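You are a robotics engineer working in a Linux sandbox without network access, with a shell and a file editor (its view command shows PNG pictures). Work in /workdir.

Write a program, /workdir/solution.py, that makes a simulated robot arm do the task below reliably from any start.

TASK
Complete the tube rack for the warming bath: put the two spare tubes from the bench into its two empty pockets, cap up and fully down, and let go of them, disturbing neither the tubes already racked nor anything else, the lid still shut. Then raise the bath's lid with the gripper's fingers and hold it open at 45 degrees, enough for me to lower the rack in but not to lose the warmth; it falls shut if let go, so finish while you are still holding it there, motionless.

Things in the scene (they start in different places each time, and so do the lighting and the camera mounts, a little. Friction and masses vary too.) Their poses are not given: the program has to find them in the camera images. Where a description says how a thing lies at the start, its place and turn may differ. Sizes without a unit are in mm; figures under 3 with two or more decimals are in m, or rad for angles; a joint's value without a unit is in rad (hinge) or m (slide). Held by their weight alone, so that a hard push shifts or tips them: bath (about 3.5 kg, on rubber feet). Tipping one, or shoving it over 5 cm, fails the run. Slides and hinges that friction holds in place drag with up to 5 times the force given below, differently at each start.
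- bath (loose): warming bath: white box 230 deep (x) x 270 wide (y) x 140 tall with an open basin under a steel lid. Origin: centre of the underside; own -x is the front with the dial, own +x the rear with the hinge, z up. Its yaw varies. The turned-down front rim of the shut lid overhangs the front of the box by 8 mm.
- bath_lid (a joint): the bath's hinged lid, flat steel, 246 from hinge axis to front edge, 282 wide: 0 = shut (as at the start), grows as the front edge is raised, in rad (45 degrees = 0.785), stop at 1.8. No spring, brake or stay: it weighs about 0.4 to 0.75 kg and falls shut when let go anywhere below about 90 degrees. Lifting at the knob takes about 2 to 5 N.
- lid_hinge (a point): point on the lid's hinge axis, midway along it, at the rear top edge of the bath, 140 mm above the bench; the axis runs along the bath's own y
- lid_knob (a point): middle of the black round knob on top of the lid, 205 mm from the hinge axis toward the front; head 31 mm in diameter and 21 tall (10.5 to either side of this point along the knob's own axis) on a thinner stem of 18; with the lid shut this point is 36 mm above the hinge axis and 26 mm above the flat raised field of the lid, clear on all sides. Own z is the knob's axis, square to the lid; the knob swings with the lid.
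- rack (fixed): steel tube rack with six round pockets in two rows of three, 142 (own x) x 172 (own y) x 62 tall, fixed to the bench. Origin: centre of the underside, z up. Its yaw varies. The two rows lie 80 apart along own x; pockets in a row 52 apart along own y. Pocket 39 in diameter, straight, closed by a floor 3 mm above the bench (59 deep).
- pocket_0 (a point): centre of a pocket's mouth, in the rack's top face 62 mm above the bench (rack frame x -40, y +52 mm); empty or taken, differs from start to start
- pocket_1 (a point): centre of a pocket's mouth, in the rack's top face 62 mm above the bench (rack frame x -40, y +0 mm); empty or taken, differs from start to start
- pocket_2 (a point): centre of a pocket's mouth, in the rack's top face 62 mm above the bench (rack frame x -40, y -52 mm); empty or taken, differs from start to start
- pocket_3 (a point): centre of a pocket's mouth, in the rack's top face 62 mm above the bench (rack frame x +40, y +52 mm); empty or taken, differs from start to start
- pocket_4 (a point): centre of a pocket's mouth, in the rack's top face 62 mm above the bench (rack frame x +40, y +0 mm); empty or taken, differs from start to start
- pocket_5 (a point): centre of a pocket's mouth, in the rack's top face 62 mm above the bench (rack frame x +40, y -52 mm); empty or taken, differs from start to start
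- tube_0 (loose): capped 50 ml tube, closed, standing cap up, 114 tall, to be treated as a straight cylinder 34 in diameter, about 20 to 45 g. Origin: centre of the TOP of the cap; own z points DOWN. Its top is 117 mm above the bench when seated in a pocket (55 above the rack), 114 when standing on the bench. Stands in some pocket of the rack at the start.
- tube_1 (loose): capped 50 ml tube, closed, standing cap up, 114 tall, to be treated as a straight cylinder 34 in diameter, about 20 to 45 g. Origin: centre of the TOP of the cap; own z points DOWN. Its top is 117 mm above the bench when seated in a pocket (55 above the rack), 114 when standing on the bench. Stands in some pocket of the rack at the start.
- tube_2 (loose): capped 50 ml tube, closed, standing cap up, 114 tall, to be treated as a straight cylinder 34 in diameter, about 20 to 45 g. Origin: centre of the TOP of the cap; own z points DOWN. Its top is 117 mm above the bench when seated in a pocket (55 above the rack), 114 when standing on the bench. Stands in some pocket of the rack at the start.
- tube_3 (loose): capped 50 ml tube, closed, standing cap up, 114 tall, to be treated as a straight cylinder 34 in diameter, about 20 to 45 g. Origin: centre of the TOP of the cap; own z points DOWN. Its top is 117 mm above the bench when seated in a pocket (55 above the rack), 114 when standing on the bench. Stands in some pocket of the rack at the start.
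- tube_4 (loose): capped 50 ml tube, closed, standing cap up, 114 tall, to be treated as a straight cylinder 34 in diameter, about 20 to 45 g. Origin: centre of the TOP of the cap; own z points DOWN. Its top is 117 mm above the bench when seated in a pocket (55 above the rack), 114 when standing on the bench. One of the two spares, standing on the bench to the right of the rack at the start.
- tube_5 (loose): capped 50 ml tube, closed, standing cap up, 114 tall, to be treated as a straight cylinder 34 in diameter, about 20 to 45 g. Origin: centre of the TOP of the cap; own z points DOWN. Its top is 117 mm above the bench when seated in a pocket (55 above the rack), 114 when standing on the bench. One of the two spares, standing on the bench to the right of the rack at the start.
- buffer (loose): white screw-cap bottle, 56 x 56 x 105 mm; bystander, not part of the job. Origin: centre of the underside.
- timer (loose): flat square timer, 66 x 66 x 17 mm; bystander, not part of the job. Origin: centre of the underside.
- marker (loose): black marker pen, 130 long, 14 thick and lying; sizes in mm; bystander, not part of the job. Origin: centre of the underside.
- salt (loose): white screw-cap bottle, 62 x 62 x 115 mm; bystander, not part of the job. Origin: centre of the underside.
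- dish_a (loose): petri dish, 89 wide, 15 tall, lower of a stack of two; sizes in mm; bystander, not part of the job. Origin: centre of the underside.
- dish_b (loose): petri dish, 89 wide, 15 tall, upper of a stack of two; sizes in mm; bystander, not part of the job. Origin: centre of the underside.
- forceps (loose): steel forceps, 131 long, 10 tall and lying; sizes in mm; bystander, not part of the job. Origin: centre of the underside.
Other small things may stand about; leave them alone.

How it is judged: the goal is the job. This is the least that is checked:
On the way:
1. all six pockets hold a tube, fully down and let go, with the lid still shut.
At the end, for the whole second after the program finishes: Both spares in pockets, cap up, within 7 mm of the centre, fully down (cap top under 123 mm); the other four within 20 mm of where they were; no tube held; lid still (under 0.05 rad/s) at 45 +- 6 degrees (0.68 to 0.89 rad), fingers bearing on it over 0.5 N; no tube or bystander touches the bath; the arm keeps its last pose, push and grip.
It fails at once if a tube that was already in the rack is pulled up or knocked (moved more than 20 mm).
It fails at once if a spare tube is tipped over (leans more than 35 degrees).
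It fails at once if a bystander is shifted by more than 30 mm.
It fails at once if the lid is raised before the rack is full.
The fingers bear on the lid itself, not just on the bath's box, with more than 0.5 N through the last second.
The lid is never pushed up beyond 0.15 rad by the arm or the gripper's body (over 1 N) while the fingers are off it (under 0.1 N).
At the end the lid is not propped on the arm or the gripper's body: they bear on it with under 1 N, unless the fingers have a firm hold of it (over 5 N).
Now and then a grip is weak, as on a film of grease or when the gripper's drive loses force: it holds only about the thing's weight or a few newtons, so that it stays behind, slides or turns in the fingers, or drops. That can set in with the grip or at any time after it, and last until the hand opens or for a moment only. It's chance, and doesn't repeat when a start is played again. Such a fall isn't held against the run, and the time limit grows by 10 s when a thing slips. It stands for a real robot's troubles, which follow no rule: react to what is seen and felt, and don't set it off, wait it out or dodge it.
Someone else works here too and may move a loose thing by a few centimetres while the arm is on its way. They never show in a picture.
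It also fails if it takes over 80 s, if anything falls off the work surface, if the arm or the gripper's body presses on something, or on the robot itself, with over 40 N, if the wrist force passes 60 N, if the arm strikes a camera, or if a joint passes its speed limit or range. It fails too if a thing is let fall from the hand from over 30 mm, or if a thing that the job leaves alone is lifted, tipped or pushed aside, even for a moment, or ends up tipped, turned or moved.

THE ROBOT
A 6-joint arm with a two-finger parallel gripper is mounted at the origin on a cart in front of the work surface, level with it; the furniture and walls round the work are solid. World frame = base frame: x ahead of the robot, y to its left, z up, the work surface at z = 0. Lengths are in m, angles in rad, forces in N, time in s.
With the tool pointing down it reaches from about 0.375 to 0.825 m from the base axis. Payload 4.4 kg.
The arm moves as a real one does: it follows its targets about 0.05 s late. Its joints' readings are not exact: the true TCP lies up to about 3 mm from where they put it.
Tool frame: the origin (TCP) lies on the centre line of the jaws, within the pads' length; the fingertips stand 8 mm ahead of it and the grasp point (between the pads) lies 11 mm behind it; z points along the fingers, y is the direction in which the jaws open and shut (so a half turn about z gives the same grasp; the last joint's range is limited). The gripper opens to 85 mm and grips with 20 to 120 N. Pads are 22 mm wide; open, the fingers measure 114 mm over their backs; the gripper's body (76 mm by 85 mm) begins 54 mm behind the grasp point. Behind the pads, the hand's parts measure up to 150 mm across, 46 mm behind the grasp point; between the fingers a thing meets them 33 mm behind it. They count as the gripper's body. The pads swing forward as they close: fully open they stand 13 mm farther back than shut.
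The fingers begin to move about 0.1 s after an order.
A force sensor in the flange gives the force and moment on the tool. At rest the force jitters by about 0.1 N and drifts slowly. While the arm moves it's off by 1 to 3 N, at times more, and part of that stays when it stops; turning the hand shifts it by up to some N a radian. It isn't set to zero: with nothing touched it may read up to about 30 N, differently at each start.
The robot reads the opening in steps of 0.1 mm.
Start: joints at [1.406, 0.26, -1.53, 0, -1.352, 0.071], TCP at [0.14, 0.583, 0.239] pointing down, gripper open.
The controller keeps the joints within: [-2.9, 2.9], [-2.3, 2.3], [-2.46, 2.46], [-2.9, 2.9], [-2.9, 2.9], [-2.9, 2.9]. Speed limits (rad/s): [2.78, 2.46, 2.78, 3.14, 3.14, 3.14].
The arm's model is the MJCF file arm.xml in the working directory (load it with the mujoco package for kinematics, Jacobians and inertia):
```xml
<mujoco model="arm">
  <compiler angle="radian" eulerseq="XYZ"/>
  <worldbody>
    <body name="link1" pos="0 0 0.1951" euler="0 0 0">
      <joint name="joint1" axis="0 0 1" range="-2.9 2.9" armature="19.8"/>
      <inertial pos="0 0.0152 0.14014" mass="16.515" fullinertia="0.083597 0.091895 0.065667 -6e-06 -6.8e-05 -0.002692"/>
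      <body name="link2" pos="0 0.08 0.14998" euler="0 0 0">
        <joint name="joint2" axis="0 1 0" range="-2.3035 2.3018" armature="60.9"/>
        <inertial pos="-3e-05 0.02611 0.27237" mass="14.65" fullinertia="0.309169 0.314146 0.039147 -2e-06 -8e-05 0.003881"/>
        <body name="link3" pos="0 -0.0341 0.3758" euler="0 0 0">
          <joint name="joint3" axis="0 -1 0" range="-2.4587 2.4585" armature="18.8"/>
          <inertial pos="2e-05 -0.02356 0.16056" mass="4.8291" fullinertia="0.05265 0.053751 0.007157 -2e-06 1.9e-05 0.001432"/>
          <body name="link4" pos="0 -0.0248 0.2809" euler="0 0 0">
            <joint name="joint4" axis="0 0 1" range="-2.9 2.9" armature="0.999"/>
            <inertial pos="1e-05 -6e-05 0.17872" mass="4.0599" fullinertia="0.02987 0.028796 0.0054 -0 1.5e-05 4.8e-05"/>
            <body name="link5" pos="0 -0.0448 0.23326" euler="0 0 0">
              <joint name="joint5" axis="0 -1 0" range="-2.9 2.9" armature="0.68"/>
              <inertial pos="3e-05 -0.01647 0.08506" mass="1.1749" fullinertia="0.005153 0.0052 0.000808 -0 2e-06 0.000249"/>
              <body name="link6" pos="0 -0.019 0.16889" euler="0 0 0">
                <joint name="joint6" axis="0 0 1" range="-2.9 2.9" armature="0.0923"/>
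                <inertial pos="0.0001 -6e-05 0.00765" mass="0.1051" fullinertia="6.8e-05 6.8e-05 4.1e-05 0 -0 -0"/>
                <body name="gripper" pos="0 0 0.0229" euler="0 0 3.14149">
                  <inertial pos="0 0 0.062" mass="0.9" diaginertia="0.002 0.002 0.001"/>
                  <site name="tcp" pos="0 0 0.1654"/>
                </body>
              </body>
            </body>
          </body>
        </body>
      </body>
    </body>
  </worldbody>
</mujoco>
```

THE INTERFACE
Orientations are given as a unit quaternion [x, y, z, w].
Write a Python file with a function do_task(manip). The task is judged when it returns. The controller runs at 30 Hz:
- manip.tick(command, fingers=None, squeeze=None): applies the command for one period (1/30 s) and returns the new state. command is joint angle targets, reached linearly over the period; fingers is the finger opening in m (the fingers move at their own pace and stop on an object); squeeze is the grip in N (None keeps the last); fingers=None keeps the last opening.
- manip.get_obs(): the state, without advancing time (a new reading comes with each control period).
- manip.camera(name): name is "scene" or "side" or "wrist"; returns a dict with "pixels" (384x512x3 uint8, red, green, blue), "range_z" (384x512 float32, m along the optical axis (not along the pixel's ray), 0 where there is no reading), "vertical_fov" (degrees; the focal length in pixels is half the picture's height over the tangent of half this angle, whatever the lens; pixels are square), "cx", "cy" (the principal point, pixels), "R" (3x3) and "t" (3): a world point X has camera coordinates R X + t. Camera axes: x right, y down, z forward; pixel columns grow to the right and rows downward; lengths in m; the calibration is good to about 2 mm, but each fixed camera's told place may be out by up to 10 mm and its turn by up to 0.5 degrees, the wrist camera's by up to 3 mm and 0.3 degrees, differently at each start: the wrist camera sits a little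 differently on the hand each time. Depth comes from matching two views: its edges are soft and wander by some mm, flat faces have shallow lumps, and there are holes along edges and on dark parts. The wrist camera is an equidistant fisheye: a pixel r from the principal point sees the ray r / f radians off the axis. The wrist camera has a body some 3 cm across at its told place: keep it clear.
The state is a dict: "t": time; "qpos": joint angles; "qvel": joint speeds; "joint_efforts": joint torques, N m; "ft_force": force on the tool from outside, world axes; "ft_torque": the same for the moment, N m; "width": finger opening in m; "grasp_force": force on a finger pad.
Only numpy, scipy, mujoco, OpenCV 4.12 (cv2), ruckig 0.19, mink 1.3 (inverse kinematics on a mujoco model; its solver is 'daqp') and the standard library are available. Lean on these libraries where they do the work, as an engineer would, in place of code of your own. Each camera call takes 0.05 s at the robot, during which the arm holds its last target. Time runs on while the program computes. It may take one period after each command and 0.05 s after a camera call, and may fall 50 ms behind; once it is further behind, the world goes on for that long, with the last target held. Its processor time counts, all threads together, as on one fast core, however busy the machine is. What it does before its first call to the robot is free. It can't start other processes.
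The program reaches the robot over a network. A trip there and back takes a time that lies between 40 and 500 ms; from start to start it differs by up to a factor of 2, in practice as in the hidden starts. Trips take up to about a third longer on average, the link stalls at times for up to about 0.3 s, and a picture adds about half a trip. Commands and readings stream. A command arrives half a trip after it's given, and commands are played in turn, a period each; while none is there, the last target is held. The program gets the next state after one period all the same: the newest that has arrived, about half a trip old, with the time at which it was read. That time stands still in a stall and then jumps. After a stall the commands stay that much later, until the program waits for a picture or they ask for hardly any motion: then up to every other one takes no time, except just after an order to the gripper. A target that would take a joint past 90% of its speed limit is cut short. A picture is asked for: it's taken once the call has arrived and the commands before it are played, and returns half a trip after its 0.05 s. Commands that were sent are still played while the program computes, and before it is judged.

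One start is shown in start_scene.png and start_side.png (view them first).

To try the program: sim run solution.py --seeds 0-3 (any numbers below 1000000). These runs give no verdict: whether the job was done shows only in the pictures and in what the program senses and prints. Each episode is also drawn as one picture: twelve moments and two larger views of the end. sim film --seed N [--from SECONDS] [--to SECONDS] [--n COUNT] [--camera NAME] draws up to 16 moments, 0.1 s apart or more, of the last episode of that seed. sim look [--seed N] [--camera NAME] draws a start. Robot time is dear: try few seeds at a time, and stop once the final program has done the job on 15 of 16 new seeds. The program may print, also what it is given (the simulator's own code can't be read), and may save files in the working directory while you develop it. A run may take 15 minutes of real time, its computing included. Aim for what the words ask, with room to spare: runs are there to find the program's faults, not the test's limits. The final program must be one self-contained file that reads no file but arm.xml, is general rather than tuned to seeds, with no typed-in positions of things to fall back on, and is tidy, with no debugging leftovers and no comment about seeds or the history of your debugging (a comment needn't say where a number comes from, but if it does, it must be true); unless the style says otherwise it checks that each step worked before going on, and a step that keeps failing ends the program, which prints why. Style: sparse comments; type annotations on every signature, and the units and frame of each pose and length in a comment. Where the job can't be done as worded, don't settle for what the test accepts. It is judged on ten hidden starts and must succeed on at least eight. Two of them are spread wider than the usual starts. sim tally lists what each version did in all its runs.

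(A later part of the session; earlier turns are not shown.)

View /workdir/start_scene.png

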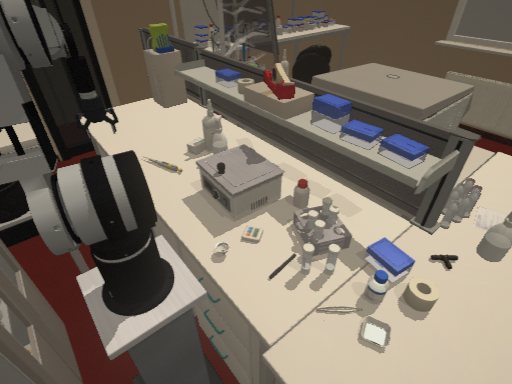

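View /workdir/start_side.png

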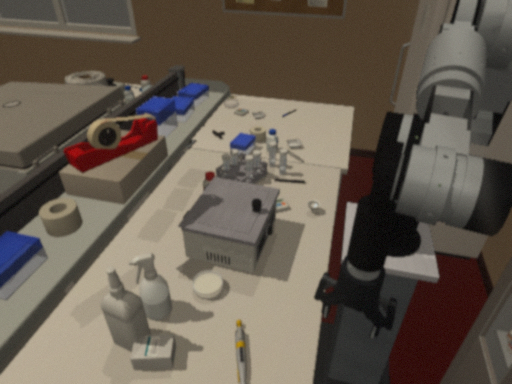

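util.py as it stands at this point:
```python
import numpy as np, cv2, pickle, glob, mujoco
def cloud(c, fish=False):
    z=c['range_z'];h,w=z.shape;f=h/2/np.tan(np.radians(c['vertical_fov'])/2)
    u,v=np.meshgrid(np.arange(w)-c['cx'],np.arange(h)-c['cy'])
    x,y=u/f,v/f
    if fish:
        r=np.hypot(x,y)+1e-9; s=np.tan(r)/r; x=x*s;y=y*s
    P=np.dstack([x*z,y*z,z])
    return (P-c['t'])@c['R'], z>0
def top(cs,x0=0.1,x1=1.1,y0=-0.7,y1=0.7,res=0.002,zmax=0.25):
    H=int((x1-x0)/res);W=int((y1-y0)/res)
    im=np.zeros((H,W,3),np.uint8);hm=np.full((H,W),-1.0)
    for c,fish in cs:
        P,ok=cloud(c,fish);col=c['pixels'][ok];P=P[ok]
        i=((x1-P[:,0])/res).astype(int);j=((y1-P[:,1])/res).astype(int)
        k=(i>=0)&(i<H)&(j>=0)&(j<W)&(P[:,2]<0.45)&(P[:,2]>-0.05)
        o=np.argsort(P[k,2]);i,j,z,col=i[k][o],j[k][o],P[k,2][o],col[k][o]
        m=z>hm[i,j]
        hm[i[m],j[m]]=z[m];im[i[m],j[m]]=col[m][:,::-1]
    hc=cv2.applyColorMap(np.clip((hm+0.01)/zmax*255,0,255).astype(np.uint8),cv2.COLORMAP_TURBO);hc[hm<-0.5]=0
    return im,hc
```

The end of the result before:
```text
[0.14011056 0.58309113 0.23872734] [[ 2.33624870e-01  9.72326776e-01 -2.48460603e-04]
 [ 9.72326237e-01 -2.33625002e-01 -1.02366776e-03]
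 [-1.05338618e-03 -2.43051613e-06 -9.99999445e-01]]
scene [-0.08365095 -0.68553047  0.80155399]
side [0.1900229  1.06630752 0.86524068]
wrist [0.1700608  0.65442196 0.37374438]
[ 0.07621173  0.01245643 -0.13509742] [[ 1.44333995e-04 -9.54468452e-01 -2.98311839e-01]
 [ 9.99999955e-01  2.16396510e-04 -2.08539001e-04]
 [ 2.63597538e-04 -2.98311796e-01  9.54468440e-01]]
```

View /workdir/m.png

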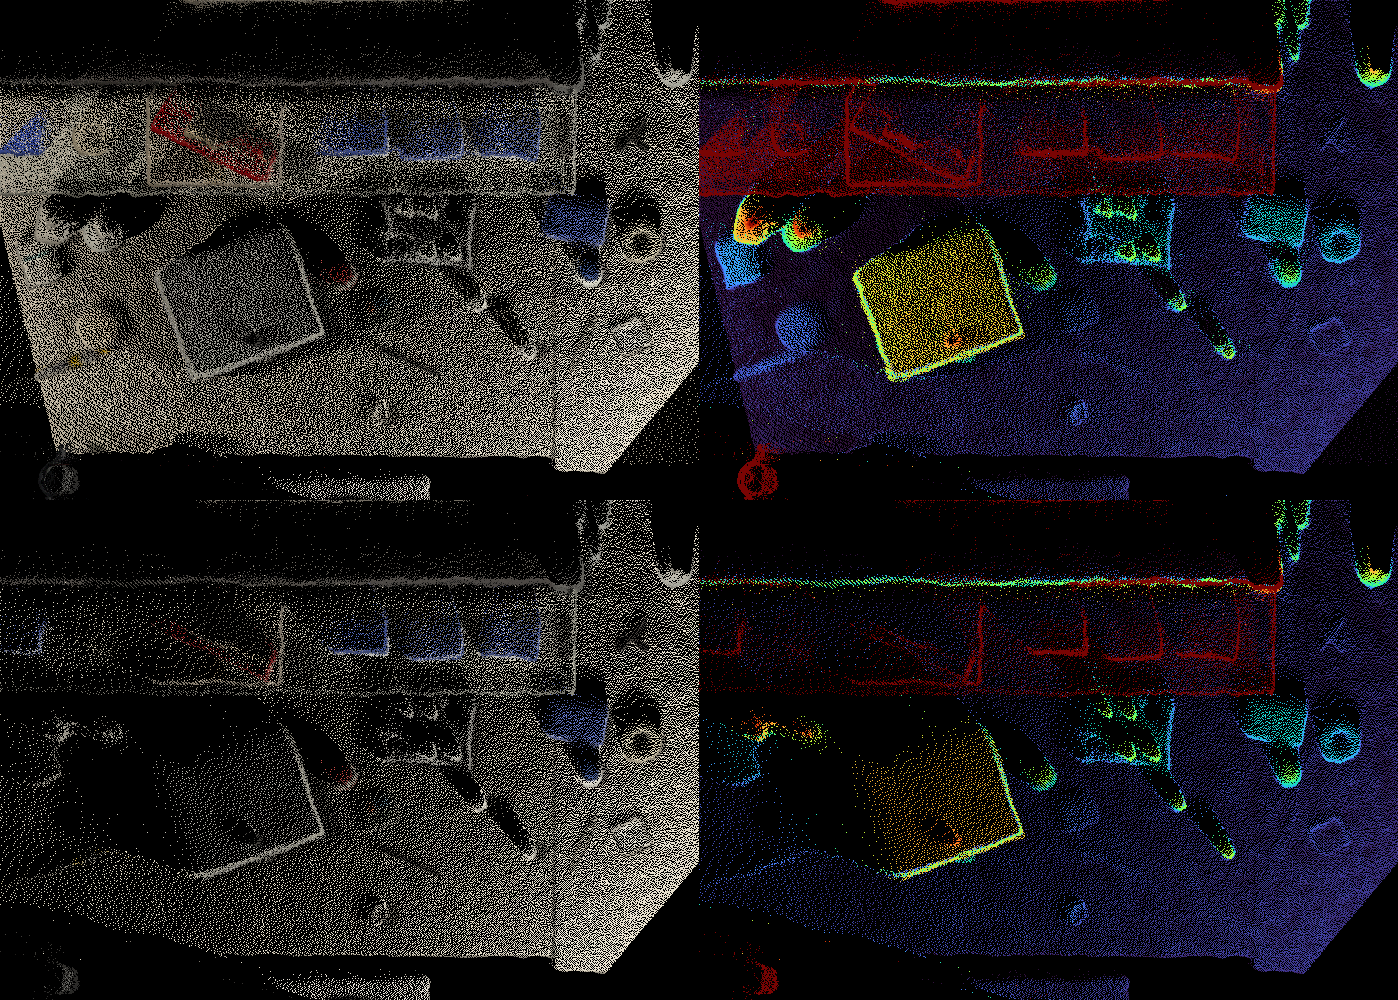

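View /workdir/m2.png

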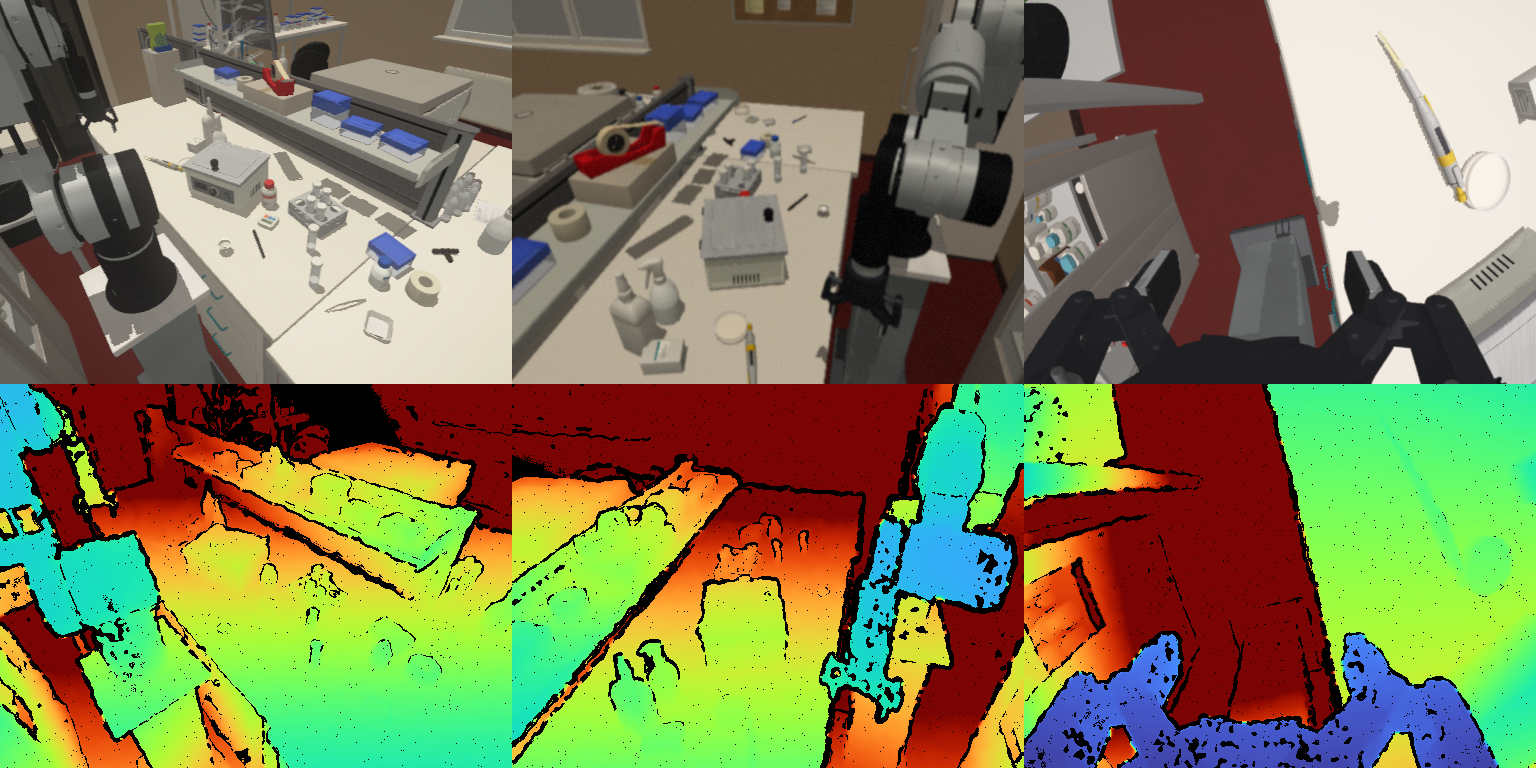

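```bash
cd /workdir; python -c "
from util import *
d=pickle.load(open(glob.glob('data/p0*')[0],'rb'))
im=np.zeros((700,1100,3),np.uint8)
for n,col in (('scene',(0,255,0)),('side',(0,0,255))):
  P,ok=cloud(d[n]);P=P[ok];P=P[(abs(P[:,1])<0.45)&(P[:,0]>0.1)&(P[:,0]<1.19)&(P[:,2]>-0.05)&(P[:,2]<0.64)]
  im[(650-P[:,2]*1000).astype(int),((P[:,0]-0.1)*1000).astype(int)]=col
  Q=P[(P[:,2]>0.22)&(P[:,0]>0.6)];print(np.percentile(Q[:,0],[0.1,1,5]))
for x in range(0,1100,100): cv2.line(im,(x,0),(x,700),(60,60,60));cv2.putText(im,str(x+100),(x,20),0,0.4,(255,255,255))
for z in range(0,700,100): cv2.line(im,(0,650-z),(1100,650-z),(60,60,60));cv2.putText(im,str(z),(0,650-z),0,0.4,(255,255,255))
cv2.imwrite('m.png',im)
"
```

View /workdir/m.png

```text
[0.70761325 0.71095851 0.71612463]
[0.70705029 0.71152002 0.72429748]
```

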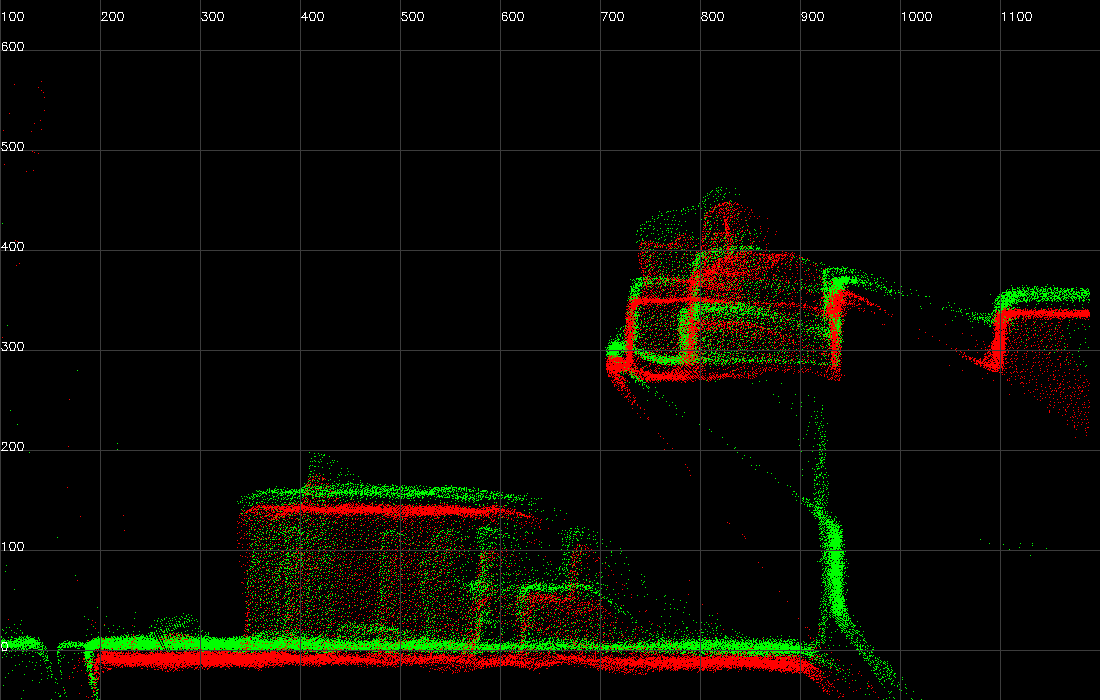

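```bash
cd /workdir; cat > probe1.py <<'E'
import pickle, numpy as np, time, mujoco, mink, ruckig
from scipy.spatial.transform import Rotation as Rot
M=mujoco.MjModel.from_xml_path('arm.xml'); cfg=mink.Configuration(M); task=mink.FrameTask('tcp','site',1.0,0.3,lm_damping=1e-3)
def ik(p,R,q):
    cfg.update(q); task.set_target(mink.SE3.from_rotation_and_translation(mink.SO3.from_matrix(R),np.array(p)))
    for i in range(100):
        v=mink.solve_ik(cfg,[task],1.0,'daqp',damping=1e-4); v*=min(1,0.4/(abs(v).max()+1e-9)); cfg.integrate_inplace(v,1.0)
        if abs(v).max()<1e-5: break
    assert np.linalg.norm(task.compute_error(cfg))<1e-3,(p,cfg.q)
    return cfg.q.copy()
def ori(yaw,tilt):
    return Rot.from_euler('ZY',[yaw,-tilt],degrees=True).as_matrix()@np.diag([1.,-1,-1])
POSES=[((0.16,0.5,0.36),75,0,0),((0.42,0.15,0.33),10,0,1),((0.48,-0.2,0.36),-10,15,1),((0.53,-0.16,0.22),0,25,1),((0.48,-0.32,0.22),-40,25,1),((0.48,-0.25,0.22),-90,0,1)]
def do_task(manip):
    o=manip.get_obs(); q=o['qpos'].copy(); out=[]
    d={'obs':o}
    for n in ('scene','side','wrist'): d[n]=manip.camera(n)
    out.append(d)
    for p,y,t,pic in POSES:
        g=ik(p,ori(y,t),q)
        i=ruckig.InputParameter(6);i.current_position=q;i.target_position=g;i.max_velocity=[1.2]*6;i.max_acceleration=[2.5]*6;i.max_jerk=[15]*6;i.synchronization=ruckig.Synchronization.Phase
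        tr=ruckig.Trajectory(6);ruckig.Ruckig(6).calculate(i,tr)
        for tt in np.arange(1/30,tr.duration+1/30,1/30): o=manip.tick(np.array(tr.at_time(min(tt,tr.duration))[0]))
        q=g
        if pic:
            for k in range(5): manip.tick(q)
            d={'wrist':manip.camera('wrist'),'q':q}; d['obs']=manip.tick(q)
            if y in(-90,0): d['scene']=manip.camera('scene');d['side']=manip.camera('side')
            out.append(d); print(d['obs']['t'],np.round(q,2),np.round(d['obs']['qpos']-q,4),d['obs']['ft_force'].round(1))
    pickle.dump(out,open(f'data/p1_{int(time.time()*1000)}.pkl','wb'))
E
python -c "
from probe1 import *
q=np.array([1.406, 0.26, -1.53, 0, -1.352, 0.071])
for p,y,t,_ in POSES:
  t0=time.time();q=ik(p,ori(y,t),q);print(q.round(2),time.time()-t0)
" && sim run probe1.py --seeds 0-1; ls data pics
```

```text
[ 1.34  0.02 -1.55 -0.   -1.56  0.03] 0.0023932456970214844
[ 0.44 -0.19 -1.81 -0.   -1.52  0.26] 0.0012390613555908203
[-0.34 -0.23 -1.81  0.04 -1.31 -0.17] 0.0008881092071533203
[-0.3  -0.2  -2.09  0.17 -0.84 -0.38] 0.0008223056793212891
[-0.45 -0.16 -2.09 -0.15 -0.79  0.33] 0.0008161067962646484
[-0.4   0.12 -1.73  0.   -1.29  1.17] 0.0009903907775878906
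seed 0: ran (11.8 s)
  peaks (forces smoothed over 0.04 s; joint_speed as a share of its limit): {'wrist_N': 2.05, 'joint_speed': 0.45}
  printed:
    3.1417 [ 0.44 -0.19 -1.81 -0.   -1.52  0.26] [-0.0005  0.0026 -0.0011  0.0001 -0.0013 -0.0004] [ 12.    4.6 -18.2]
    4.8333 [-0.34 -0.23 -1.81  0.04 -1.31 -0.17] [-0.0011 -0.0005 -0.0022 -0.0006 -0.0001  0.0003] [ 11.7   2.  -16. ]
    6.2917 [-0.3  -0.2  -2.09  0.17 -0.84 -0.38] [ 0.0006 -0.0006  0.0032 -0.      0.0001 -0.    ] [ 11.4   3.1 -14.6]
    8.325 [-0.45 -0.16 -2.09 -0.15 -0.79  0.33] [ 0.0013  0.001  -0.0007  0.0009 -0.     -0.0002] [ 10.   -1.7 -14.3]
    10.0833 [-0.4   0.12 -1.73  0.   -1.29  1.17] [-0.0005  0.0024 -0.0024 -0.001   0.0009  0.    ] [  4.4  -4.7 -18. ]
seed 1: ran (11.32 s)
  peaks (forces smoothed over 0.04 s; joint_speed as a share of its limit): {'wrist_N': 2.05, 'joint_speed': 0.45}
  printed:
    2.9917 [ 0.44 -0.19 -1.81 -0.   -1.52  0.26] [-0.0006  0.0029 -0.0011  0.0001 -0.0014 -0.0004] [ -4.7 -10.5  -4.8]
    4.6417 [-0.34 -0.23 -1.81  0.04 -1.31 -0.17] [-0.001  -0.0005 -0.0027 -0.0006 -0.0001  0.0003] [-6.4 -9.1 -5.7]
    6.0583 [-0.3  -0.2  -2.09  0.17 -0.84 -0.38] [ 0.0007 -0.0008  0.0033 -0.      0.0001 -0.    ] [ -6.3 -10.2  -6. ]
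    7.975 [-0.45 -0.16 -2.09 -0.15 -0.79  0.33] [ 0.0014  0.001  -0.0007  0.001  -0.     -0.0003] [-7.  -5.9 -6.2]
    9.6833 [-0.4   0.12 -1.73  0.   -1.29  1.17] [-0.0007  0.0026 -0.0027 -0.0011  0.001   0.0001] [-5.4 -2.7 -4.7]
seed 0 drawn, picture: /workdir/pics/film_3_0.png
seed 1 drawn, picture: /workdir/pics/film_3_1.png
2 run
data:
p0_1799218165130.pkl
p1_1799218338728.pkl
p1_1799218339784.pkl

pics:
film_3_0.png
film_3_1.png
look_1.png
look_2.png
look_3.png
look_4.png
look_5.png
```

```bash
cd /workdir; python -c "
from util import *
m=mujoco.MjModel.from_xml_path('arm.xml');D=mujoco.MjData(m)
for k,fn in enumerate(sorted(glob.glob('data/p1*'))):
  ds=pickle.load(open(fn,'rb'));ims=[]
  for d in ds:
    c=d['wrist']
    for q in (d['obs']['qpos'],d.get('q',d['obs']['qpos'])):
      D.qpos[:]=q;mujoco.mj_forward(m,D);p=D.site_xpos[0];R=D.site_xmat[0].reshape(3,3);C=-c['R'].T@c['t']
      print((R.T@(C-p)*1000).round(1),(R.T@c['R'].T)[:,2].round(4),end='  ')
    print(c['vertical_fov'],c['cx'],c['cy'])
    z=c['range_z'];P,ok=cloud(c,1);h=cv2.applyColorMap(np.clip((P[...,2]+0.01)/0.2*255,0,255).astype(np.uint8),cv2.COLORMAP_TURBO);h[z==0]=0
    ims.append(np.vstack([c['pixels'][...,::-1],h]))
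  cv2.imwrite(f'm{k}.png',np.vstack([np.hstack(ims[1:4]),np.hstack(ims[4:]+[np.vstack([ds[-1]['scene']['pixels'],ds[-1]['side']['pixels']])[...,::-1]])]))
"
```

View /workdir/m0.png

View /workdir/m1.png

```text
[  76.2   12.5 -135.1] [-2.983e-01 -2.000e-04  9.545e-01]  [  76.2   12.5 -135.1] [-2.983e-01 -2.000e-04  9.545e-01]  65.70646984690485 255.55667290115315 195.30342798176855
[  76.4   13.4 -133.8] [-3.015e-01  1.000e-04  9.535e-01]  [  76.2   13.7 -131.7] [-0.3061  0.0013  0.952 ]  65.70646984690485 255.55667290115315 195.30342798176855
[  75.8   12.5 -134.5] [-0.2995 -0.      0.9541]  [  74.8   13.1 -133.6] [-3.012e-01  1.000e-04  9.536e-01]  65.70646984690485 255.55667290115315 195.30342798176855
[  76.5   12.4 -135.8] [-2.970e-01  2.000e-04  9.549e-01]  [  78.6   12.4 -137.6] [-0.2934  0.0013  0.956 ]  65.70646984690485 255.55667290115315 195.30342798176855
[  76.1   12.3 -135.1] [-2.985e-01 -8.000e-04  9.544e-01]  [  75.3   11.5 -134.2] [-0.3003 -0.0012  0.9539]  65.70646984690485 255.55667290115315 195.30342798176855
[  76.9   12.8 -134.9] [-2.976e-01 -2.000e-04  9.547e-01]  [  77.1   13.6 -132.4] [-0.2982  0.0035  0.9545]  65.70646984690485 255.55667290115315 195.30342798176855
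[  76.2   12.5 -135.1] [-2.983e-01 -2.000e-04  9.545e-01]  [  76.2   12.5 -135.1] [-2.983e-01 -2.000e-04  9.545e-01]  65.70646984690485 255.55667290115315 195.30342798176855
[  76.4   13.4 -133.9] [-3.011e-01  1.000e-04  9.536e-01]  [  76.2   13.7 -131.7] [-0.3061  0.0013  0.952 ]  65.70646984690485 255.55667290115315 195.30342798176855
[  76.    12.5 -134.8] [-2.990e-01  1.000e-04  9.543e-01]  [  74.8   13.1 -133.6] [-3.012e-01  1.000e-04  9.536e-01]  65.70646984690485 255.55667290115315 195.30342798176855
[  76.5   12.4 -135.8] [-2.972e-01  2.000e-04  9.548e-01]  [  78.7   12.4 -137.6] [-0.2933  0.0013  0.956 ]  65.70646984690485 255.55667290115315 195.30342798176855
[  76.1   12.3 -135.1] [-2.984e-01 -7.000e-04  9.544e-01]  [  75.3   11.4 -134.2] [-0.3003 -0.0012  0.9539]  65.70646984690485 255.55667290115315 195.30342798176855
[  76.8   12.7 -135. ] [-2.976e-01 -3.000e-04  9.547e-01]  [  77.1   13.7 -132.3] [-0.2983  0.0037  0.9545]  65.70646984690485 255.55667290115315 195.30342798176855
```

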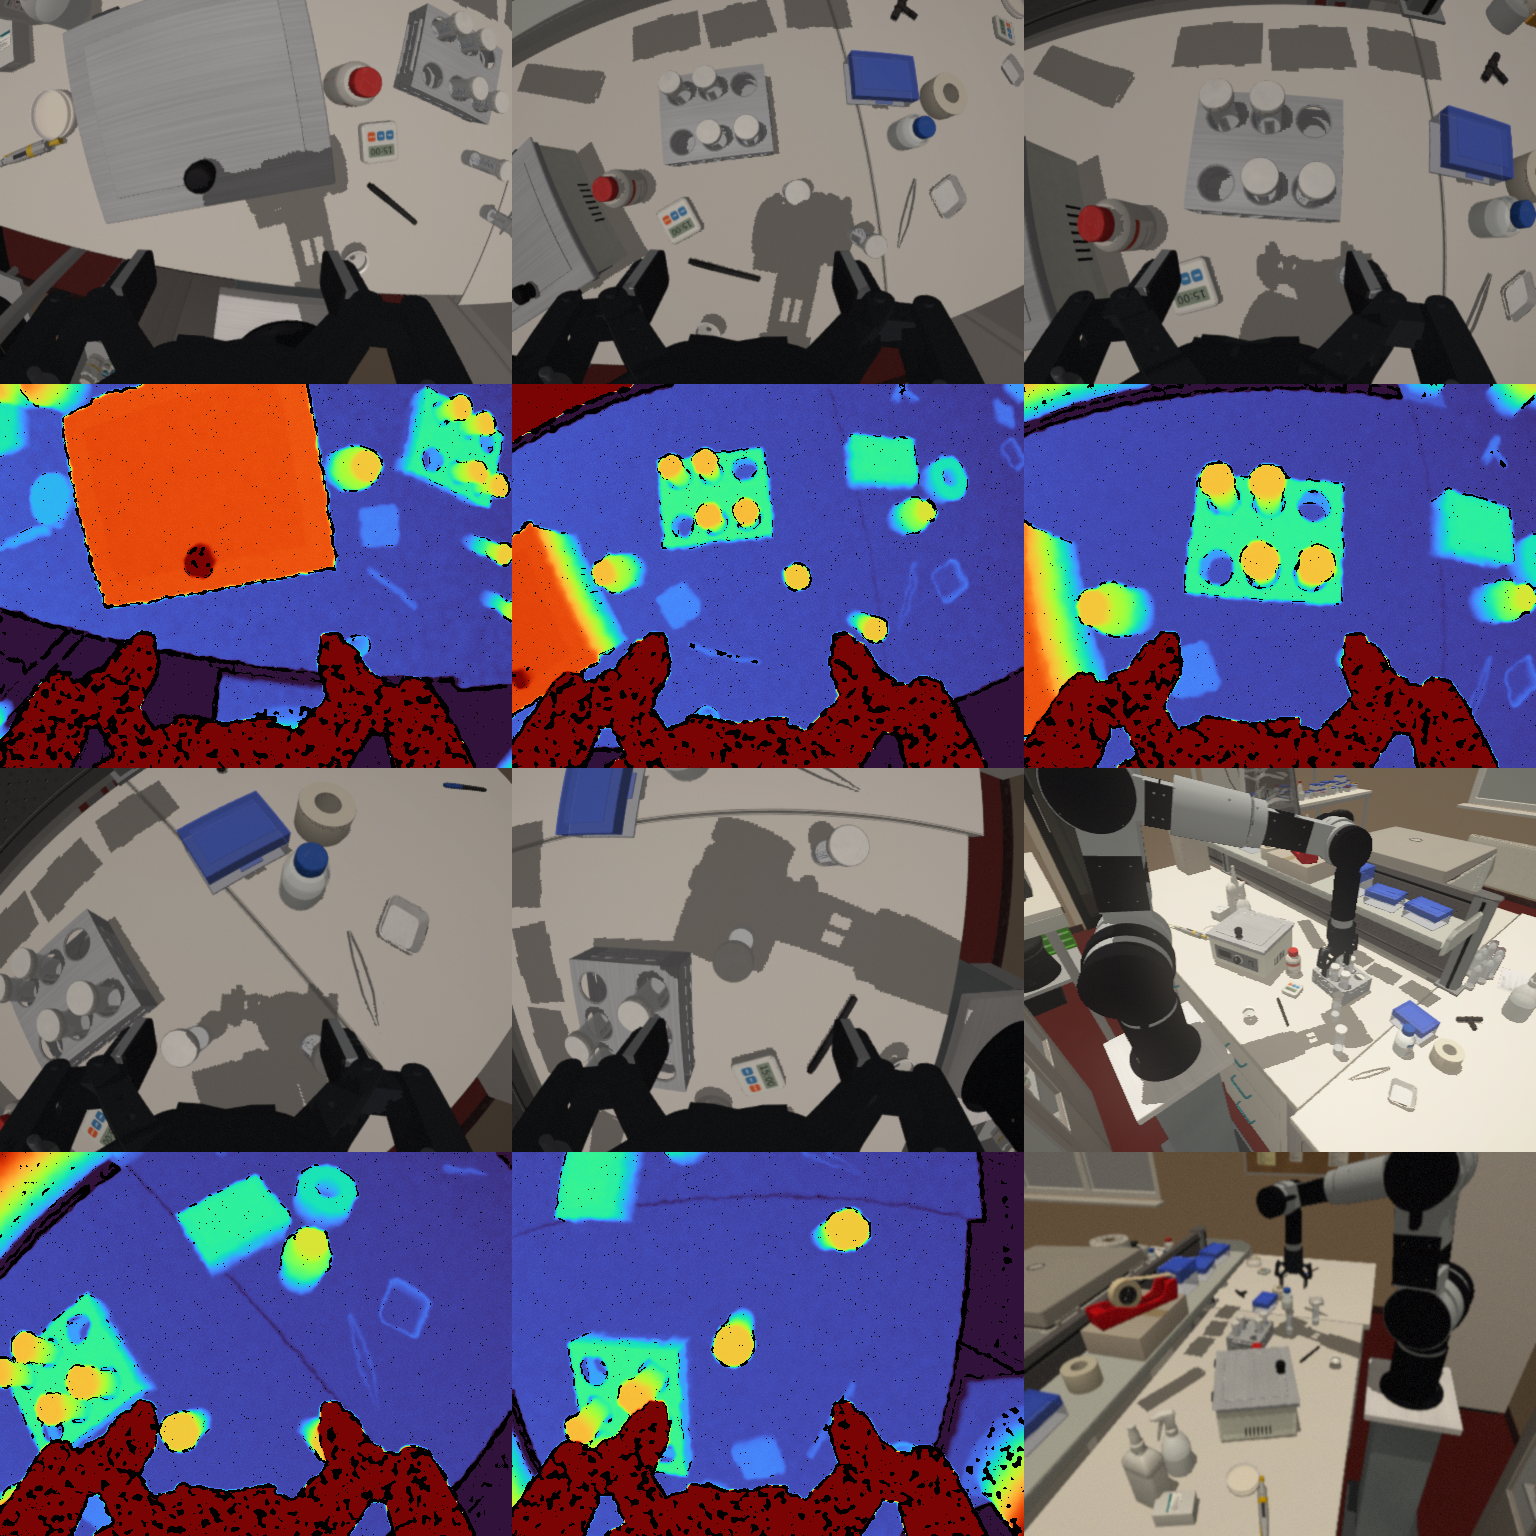

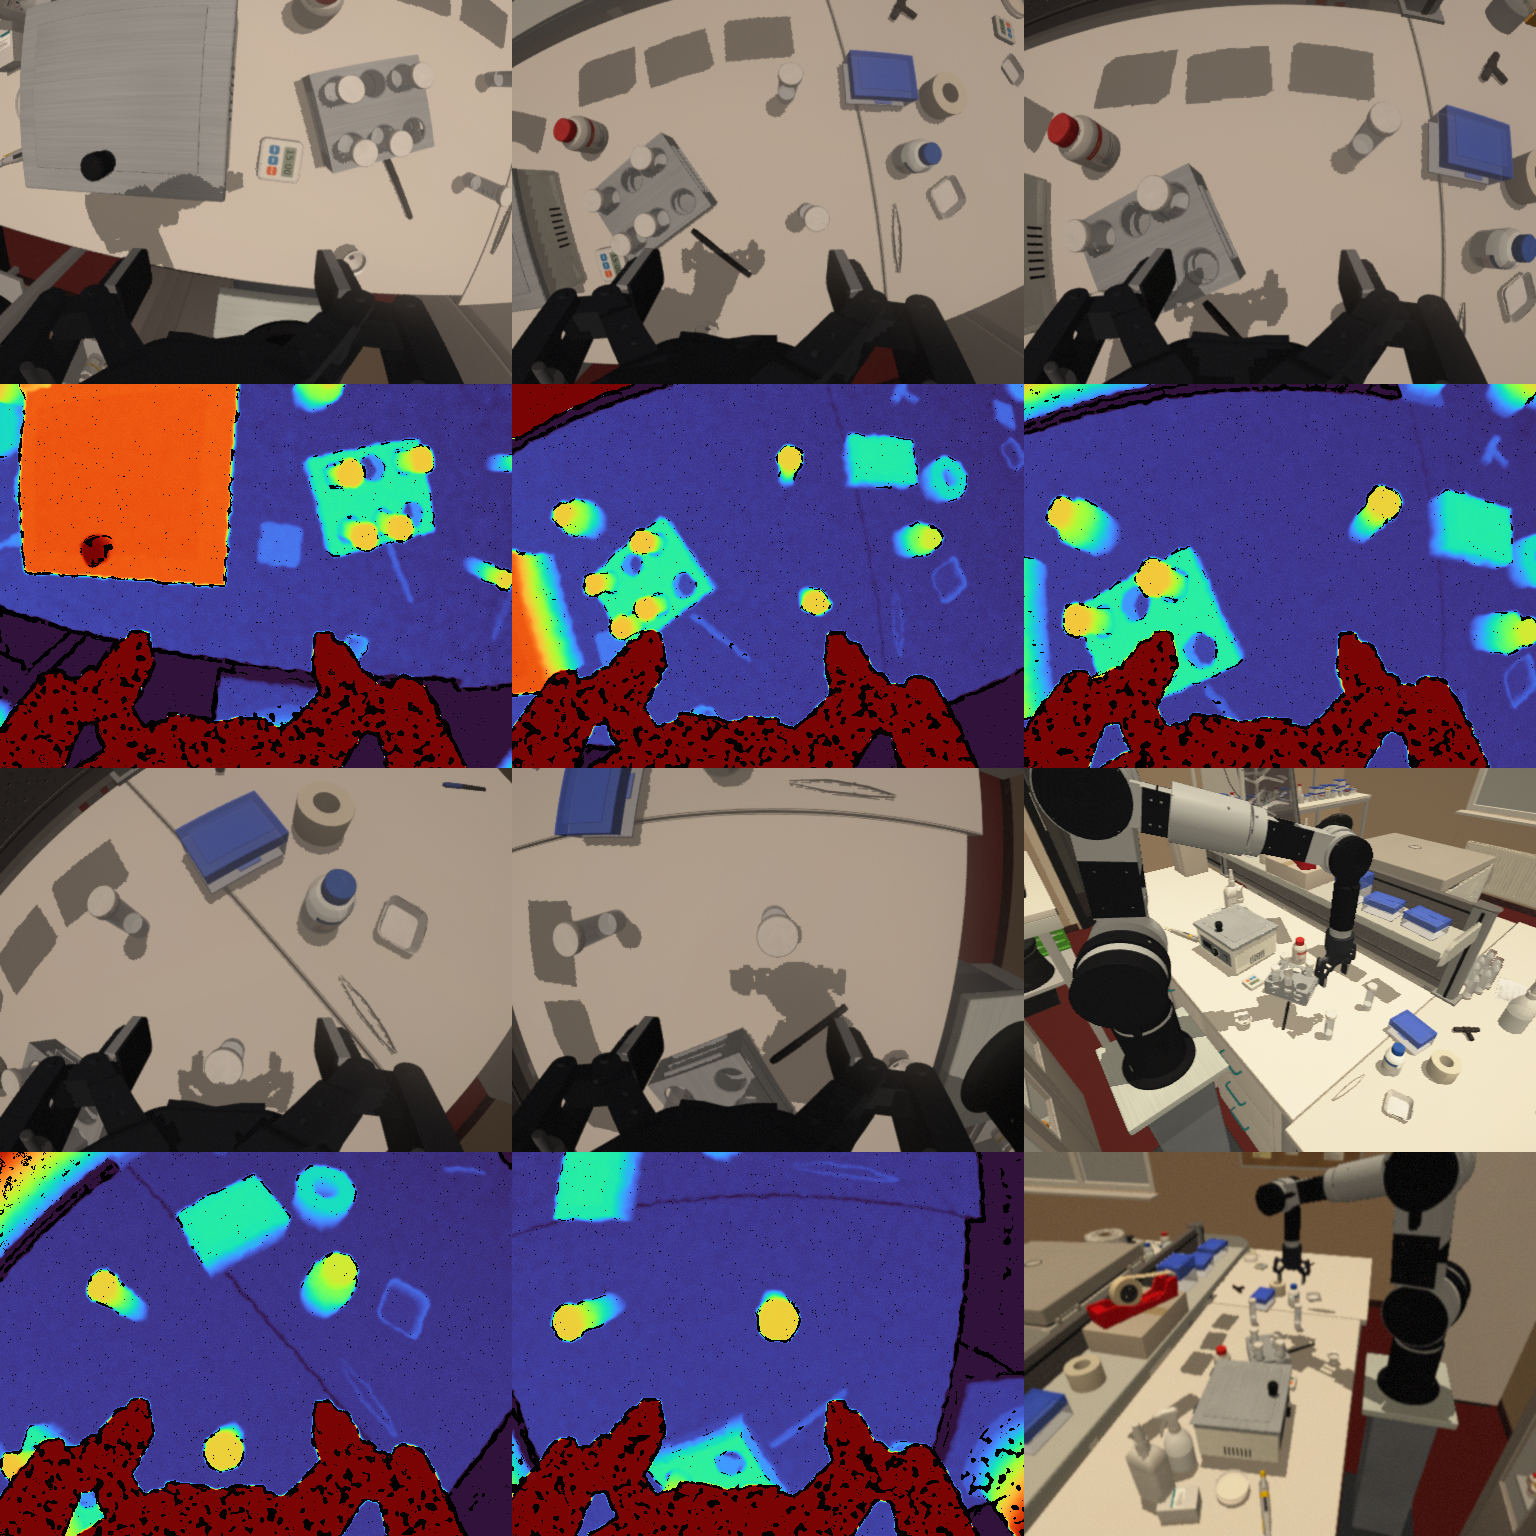

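```bash
cd /workdir; cat >> util.py <<'E'
def proj(c,X):
    Q=X@c['R'].T+c['t'];f=192/np.tan(np.radians(c['vertical_fov'])/2)
    r=np.hypot(Q[...,0],Q[...,1])+1e-12;s=f*np.arctan2(r,Q[...,2])/r
    return (c['cx']+Q[...,0]*s).astype(np.float32),(c['cy']+Q[...,1]*s).astype(np.float32)
def rect(c,ctr,h,half=0.125,res=0.0005):
    g=np.arange(half,-half,-res);X,Y=np.meshgrid(g+ctr[0],g+ctr[1],indexing='ij')
    u,v=proj(c,np.dstack([X,Y,np.full_like(X,h)]));P,ok=cloud(c,1)
    Z=np.where(ok,P[...,2],np.nan).astype(np.float32)
    return cv2.remap(c['pixels'][...,::-1],u,v,cv2.INTER_CUBIC),cv2.remap(Z,u,v,cv2.INTER_NEAREST)
E
python -c "
from util import *
fs=sorted(glob.glob('data/p1*'));ims=[]
for k,i,ctr in ((0,3,(0.63,-0.15)),(0,2,(0.63,-0.15)),(1,3,(0.54,-0.05))):
  c=pickle.load(open(fs[k],'rb'))[i]['wrist']
  a,z=rect(c,ctr,0.062)
  print([np.nanmedian(z[abs(z-h)<0.01]) for h in (0,0.062,0.117)])
  h=cv2.applyColorMap(np.clip(np.nan_to_num(z-0.062+0.02)/0.04*255,0,255).astype(np.uint8),cv2.COLORMAP_TURBO);h[np.isnan(z)]=0
  ims.append(np.vstack([cv2.convertScaleAbs(a,alpha=1.4),h]))
cv2.imwrite('m.png',np.hstack(ims))
# arm shape
m=mujoco.MjModel.from_xml_path('arm.xml');D=mujoco.MjData(m)
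im=np.zeros((900,1500,3),np.uint8)
for fn in fs:
 for d in pickle.load(open(fn,'rb')):
  if 'scene' not in d: continue
  D.qpos[:]=d['obs']['qpos'];mujoco.mj_forward(m,D)
  for n,col in (('scene',(0,255,0)),('side',(0,0,255))):
    P,ok=cloud(d[n]);P=P[ok]
    for j,(o,R) in enumerate(((D.site_xpos[0],D.site_xmat[0].reshape(3,3)),(D.xpos[5],D.xmat[5].reshape(3,3)))):
      Q=(P-o)@R*1000; Q[:,2]+=400 if j==0 else 100
      Q=Q[(abs(Q[:,0])<120)&(abs(Q[:,1])<120)&(Q[:,2]>0)&(Q[:,2]<440)]
      for a in (0,1): im[(Q[:,2]*2).astype(int),(Q[:,a]*1.5+187+375*(2*j+a)).astype(int)]=col
for k in range(4):
  for x in (-100,-50,0,50,100): cv2.line(im,(int(187+375*k+x*1.5),0),(int(187+375*k+x*1.5),900),(70,70,70))
for z in range(0,900,100): cv2.line(im,(0,z),(1500,z),(70,70,70))
cv2.imwrite('m2.png',im)
"
```

View /workdir/m.png

View /workdir/m2.png

```text
[np.float32(0.0045257295), np.float32(0.06549103), np.float32(0.120340936)]
[np.float32(0.006563196), np.float32(0.06728056), np.float32(0.122120306)]
[np.float32(0.0011015411), np.float32(0.06296896), np.float32(0.11797745)]
```

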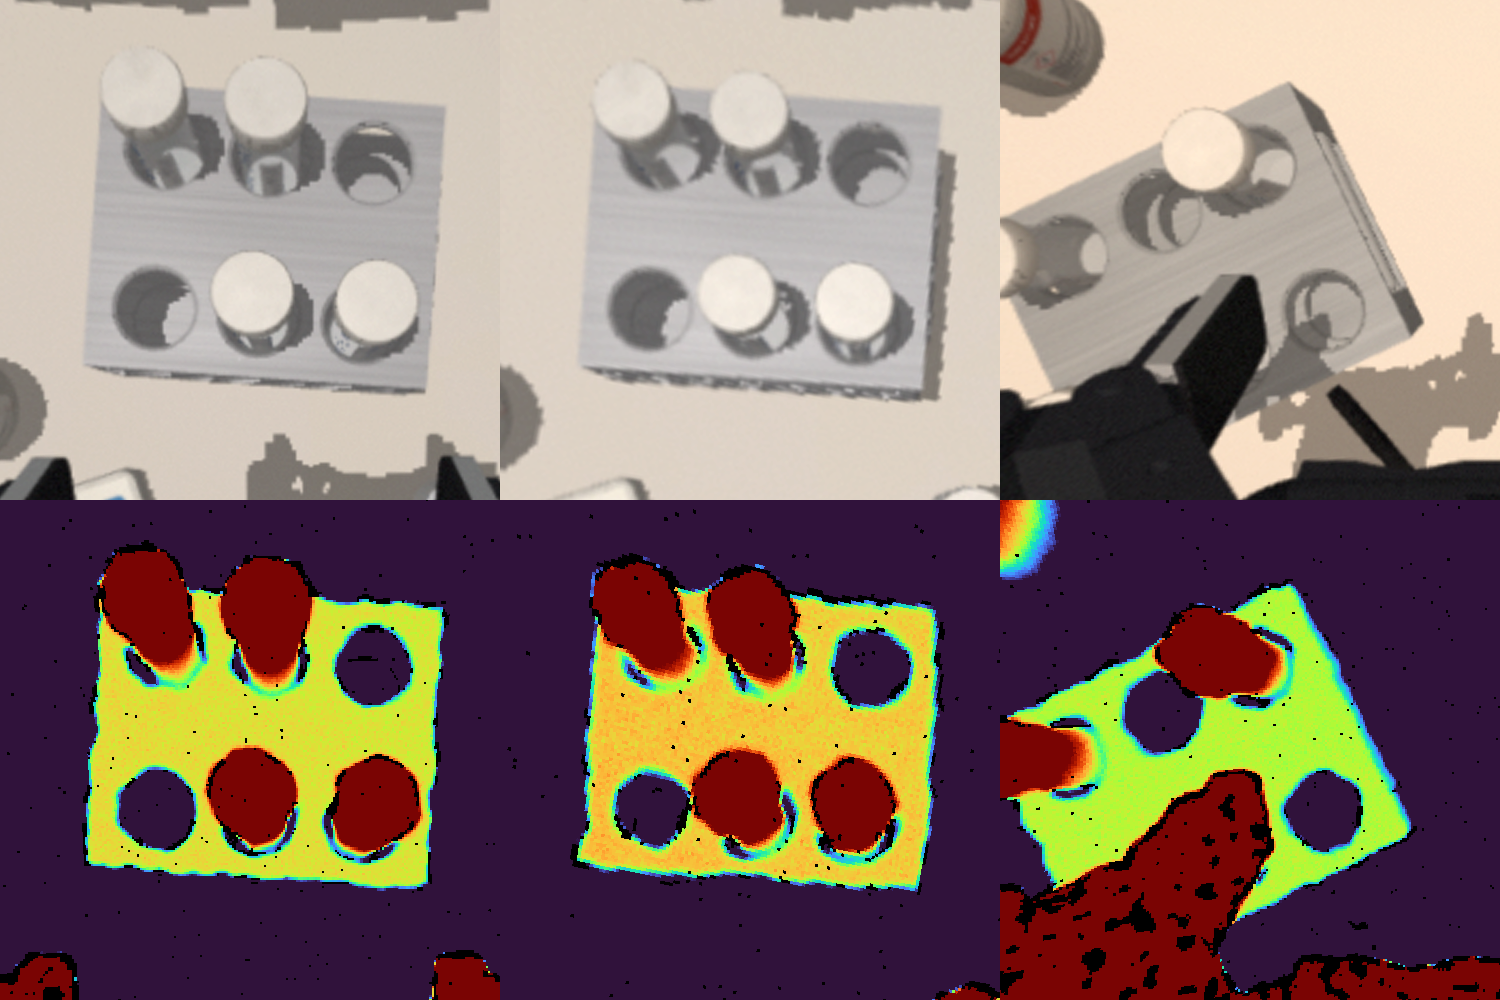

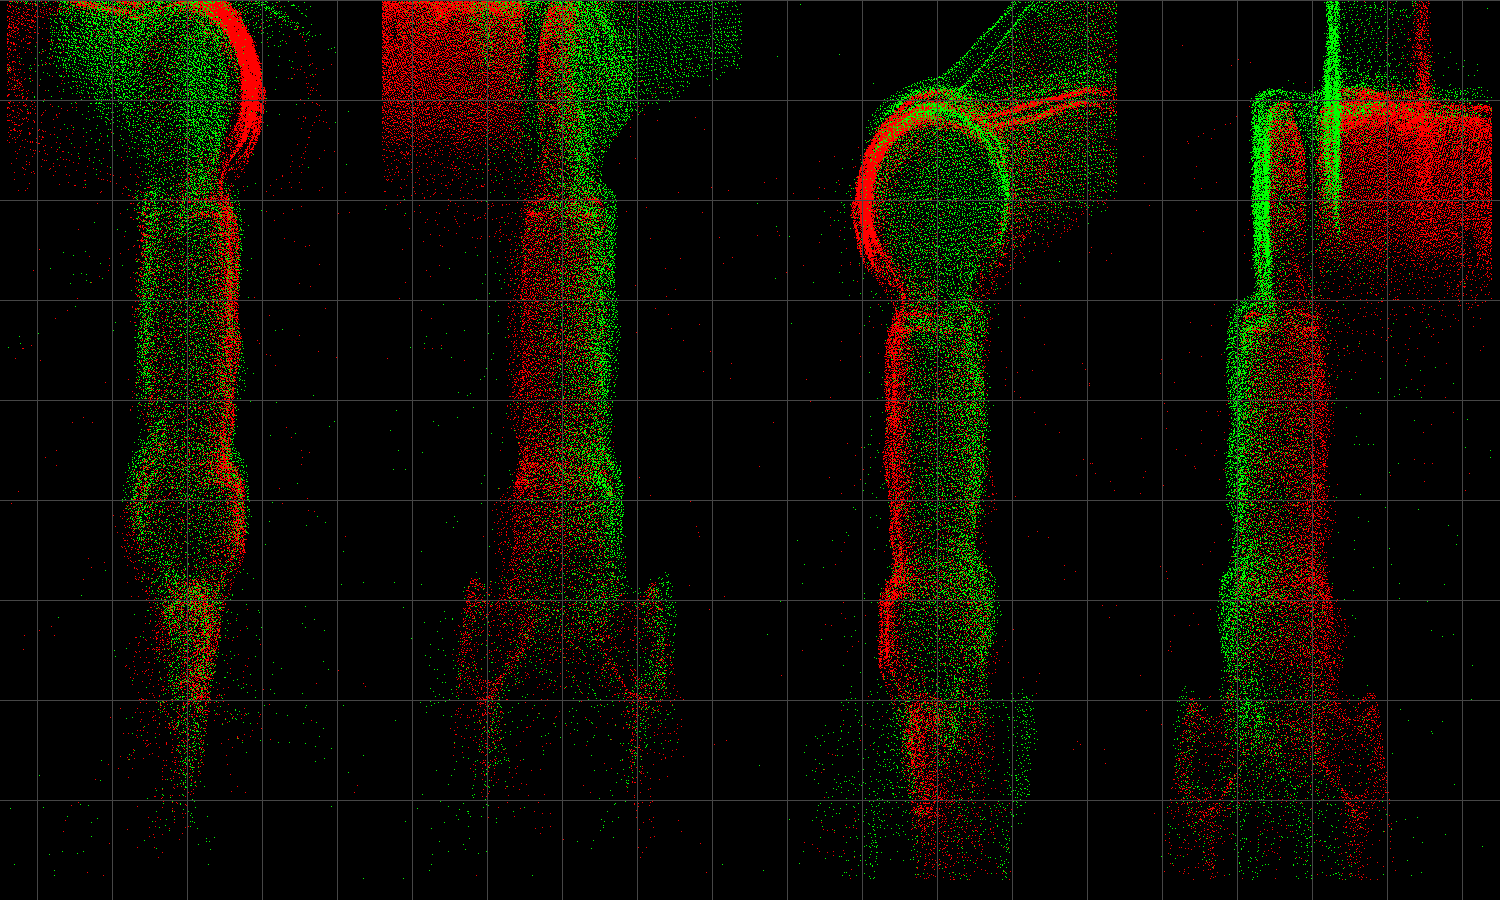

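```bash
cd /workdir; python -c "
from util import *
fs=sorted(glob.glob('data/p1*'))
c=pickle.load(open(fs[1],'rb'))[5]['wrist'];P,ok=cloud(c,1)
m=ok&(abs(P[...,2]-0.115)<0.003);n,l,s,_=cv2.connectedComponentsWithStats(m.astype(np.uint8))
for i in range(1,n):
  if s[i,4]>200: print(P[l==i].mean(0))
"
cat > probe2.py <<'E'
exec(open('probe1.py').read().split('POSES')[0])
import cv2
def do_task(manip):
    o=manip.get_obs(); S={'q':o['qpos'].copy()}; out=[]; log=[]
    def tick(q,**k):
        o=manip.tick(q,**k); log.append((q.copy(),o)); S['q']=q; return o
    def go(p,R,v=1.2,a=2.5,j=15):
        g=ik(p,R,S['q'])
        i=ruckig.InputParameter(6);i.current_position=S['q'];i.target_position=g;i.max_velocity=[v]*6;i.max_acceleration=[a]*6;i.max_jerk=[j]*6;i.synchronization=ruckig.Synchronization.Phase
        tr=ruckig.Trajectory(6);ruckig.Ruckig(6).calculate(i,tr)
        for tt in np.arange(1/30,tr.duration+1/30,1/30): tick(np.array(tr.at_time(min(tt,tr.duration))[0]))
    def hold(n,**k):
        for i in range(n): o=tick(S['q'],**k)
        return o
    def pic():
        d={'wrist':manip.camera('wrist'),'q':S['q']}; d['obs']=tick(S['q']); out.append(d); return d['wrist']
    go((0.16,0.5,0.36),ori(75,0)); go((0.48,-0.25,0.3),ori(-30,10)); hold(40); c=pic()
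    from util import cloud
    P,ok=cloud(c,1);m=ok&(abs(P[...,2]-0.115)<0.004);n,l,s,_=cv2.connectedComponentsWithStats(m.astype(np.uint8))
    C=[P[l==i].mean(0) for i in range(1,n) if s[i,4]>150]; T=min(C,key=lambda x:np.hypot(x[0]-0.48,x[1]+0.33)); print(T)
    for tilt in (0,30):
        R=ori(-30,tilt); p=np.array([T[0],T[1],0.1])+R[:,2]*0.011
        go(p+[0,0,0.06],R); hold(30); pic()
        go(p,R,0.5,1.5); hold(30); pic(); o=hold(30,fingers=0.0,squeeze=20); print(o['width'],o['grasp_force']); pic()
        go(p+[0,0,0.12],R,0.6,1.5); hold(20); pic()
        go(p+[0,0,0.003],R,0.6,1.5); o=hold(20); f0=o['ft_force']
        for k in range(1,11):
            tick(ik(p+[0,0,0.003-k*0.001],R,S['q'])); o=hold(8); print(3-k,(o['ft_force']-f0).round(1),o['width'],o['grasp_force'])
            if np.linalg.norm(o['ft_force']-f0)>30: break
        pic(); hold(20,fingers=0.085); go(p+[0,0,0.06],R,0.5,1.5)
    pickle.dump((out,log),open(f'data/p2.pkl','wb'))
E
sed -i 's/^import cv2/import cv2,sys; sys.path.insert(0,".")/' probe2.py; sim run probe2.py --seeds 1
```

```text
[ 0.45697743 -0.27665337  0.11545315]
[ 0.65732413 -0.2781859   0.11537751]
seed 1: ran (29.83 s)
  peaks (forces smoothed over 0.04 s; joint_speed as a share of its limit): {'wrist_N': 50.04, 'joint_speed': 0.45}
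  printed:
    [ 0.45681114 -0.27612569  0.11534186]
    0.033375 23.75531315803528
    2 [-1.9  0.1  4.4] 0.033375 25.940262973308563
    1 [-0.4 -3.  -4.2] 0.033375 25.200676023960114
    0 [-1.8 -2.5 -0.7] 0.033375 25.553079843521118
    -1 [ 0.1 -2.8 -7.7] 0.033375 24.88333135843277
    -2 [-2.3 -1.7 12.1] 0.033375 26.65022224187851
    -3 [-4.3 -1.  15.9] 0.033375 27.102368474006653
    -4 [-4.4 -3.4 24.9] 0.033375 28.228073716163635
    -5 [-4.1 -3.4 34. ] 0.033375 29.371118545532227
    0.033375 24.483034014701843
    2 [-0.7 -0.6 -0.2] 0.033375 24.328300058841705
    1 [-0.8 -0.7 -0.4] 0.033375 24.337449967861176
    0 [-5.7  2.7 35.3] 0.033375 27.063425481319427
seed 1 drawn, picture: /workdir/pics/film_4_1.png
1 run
```

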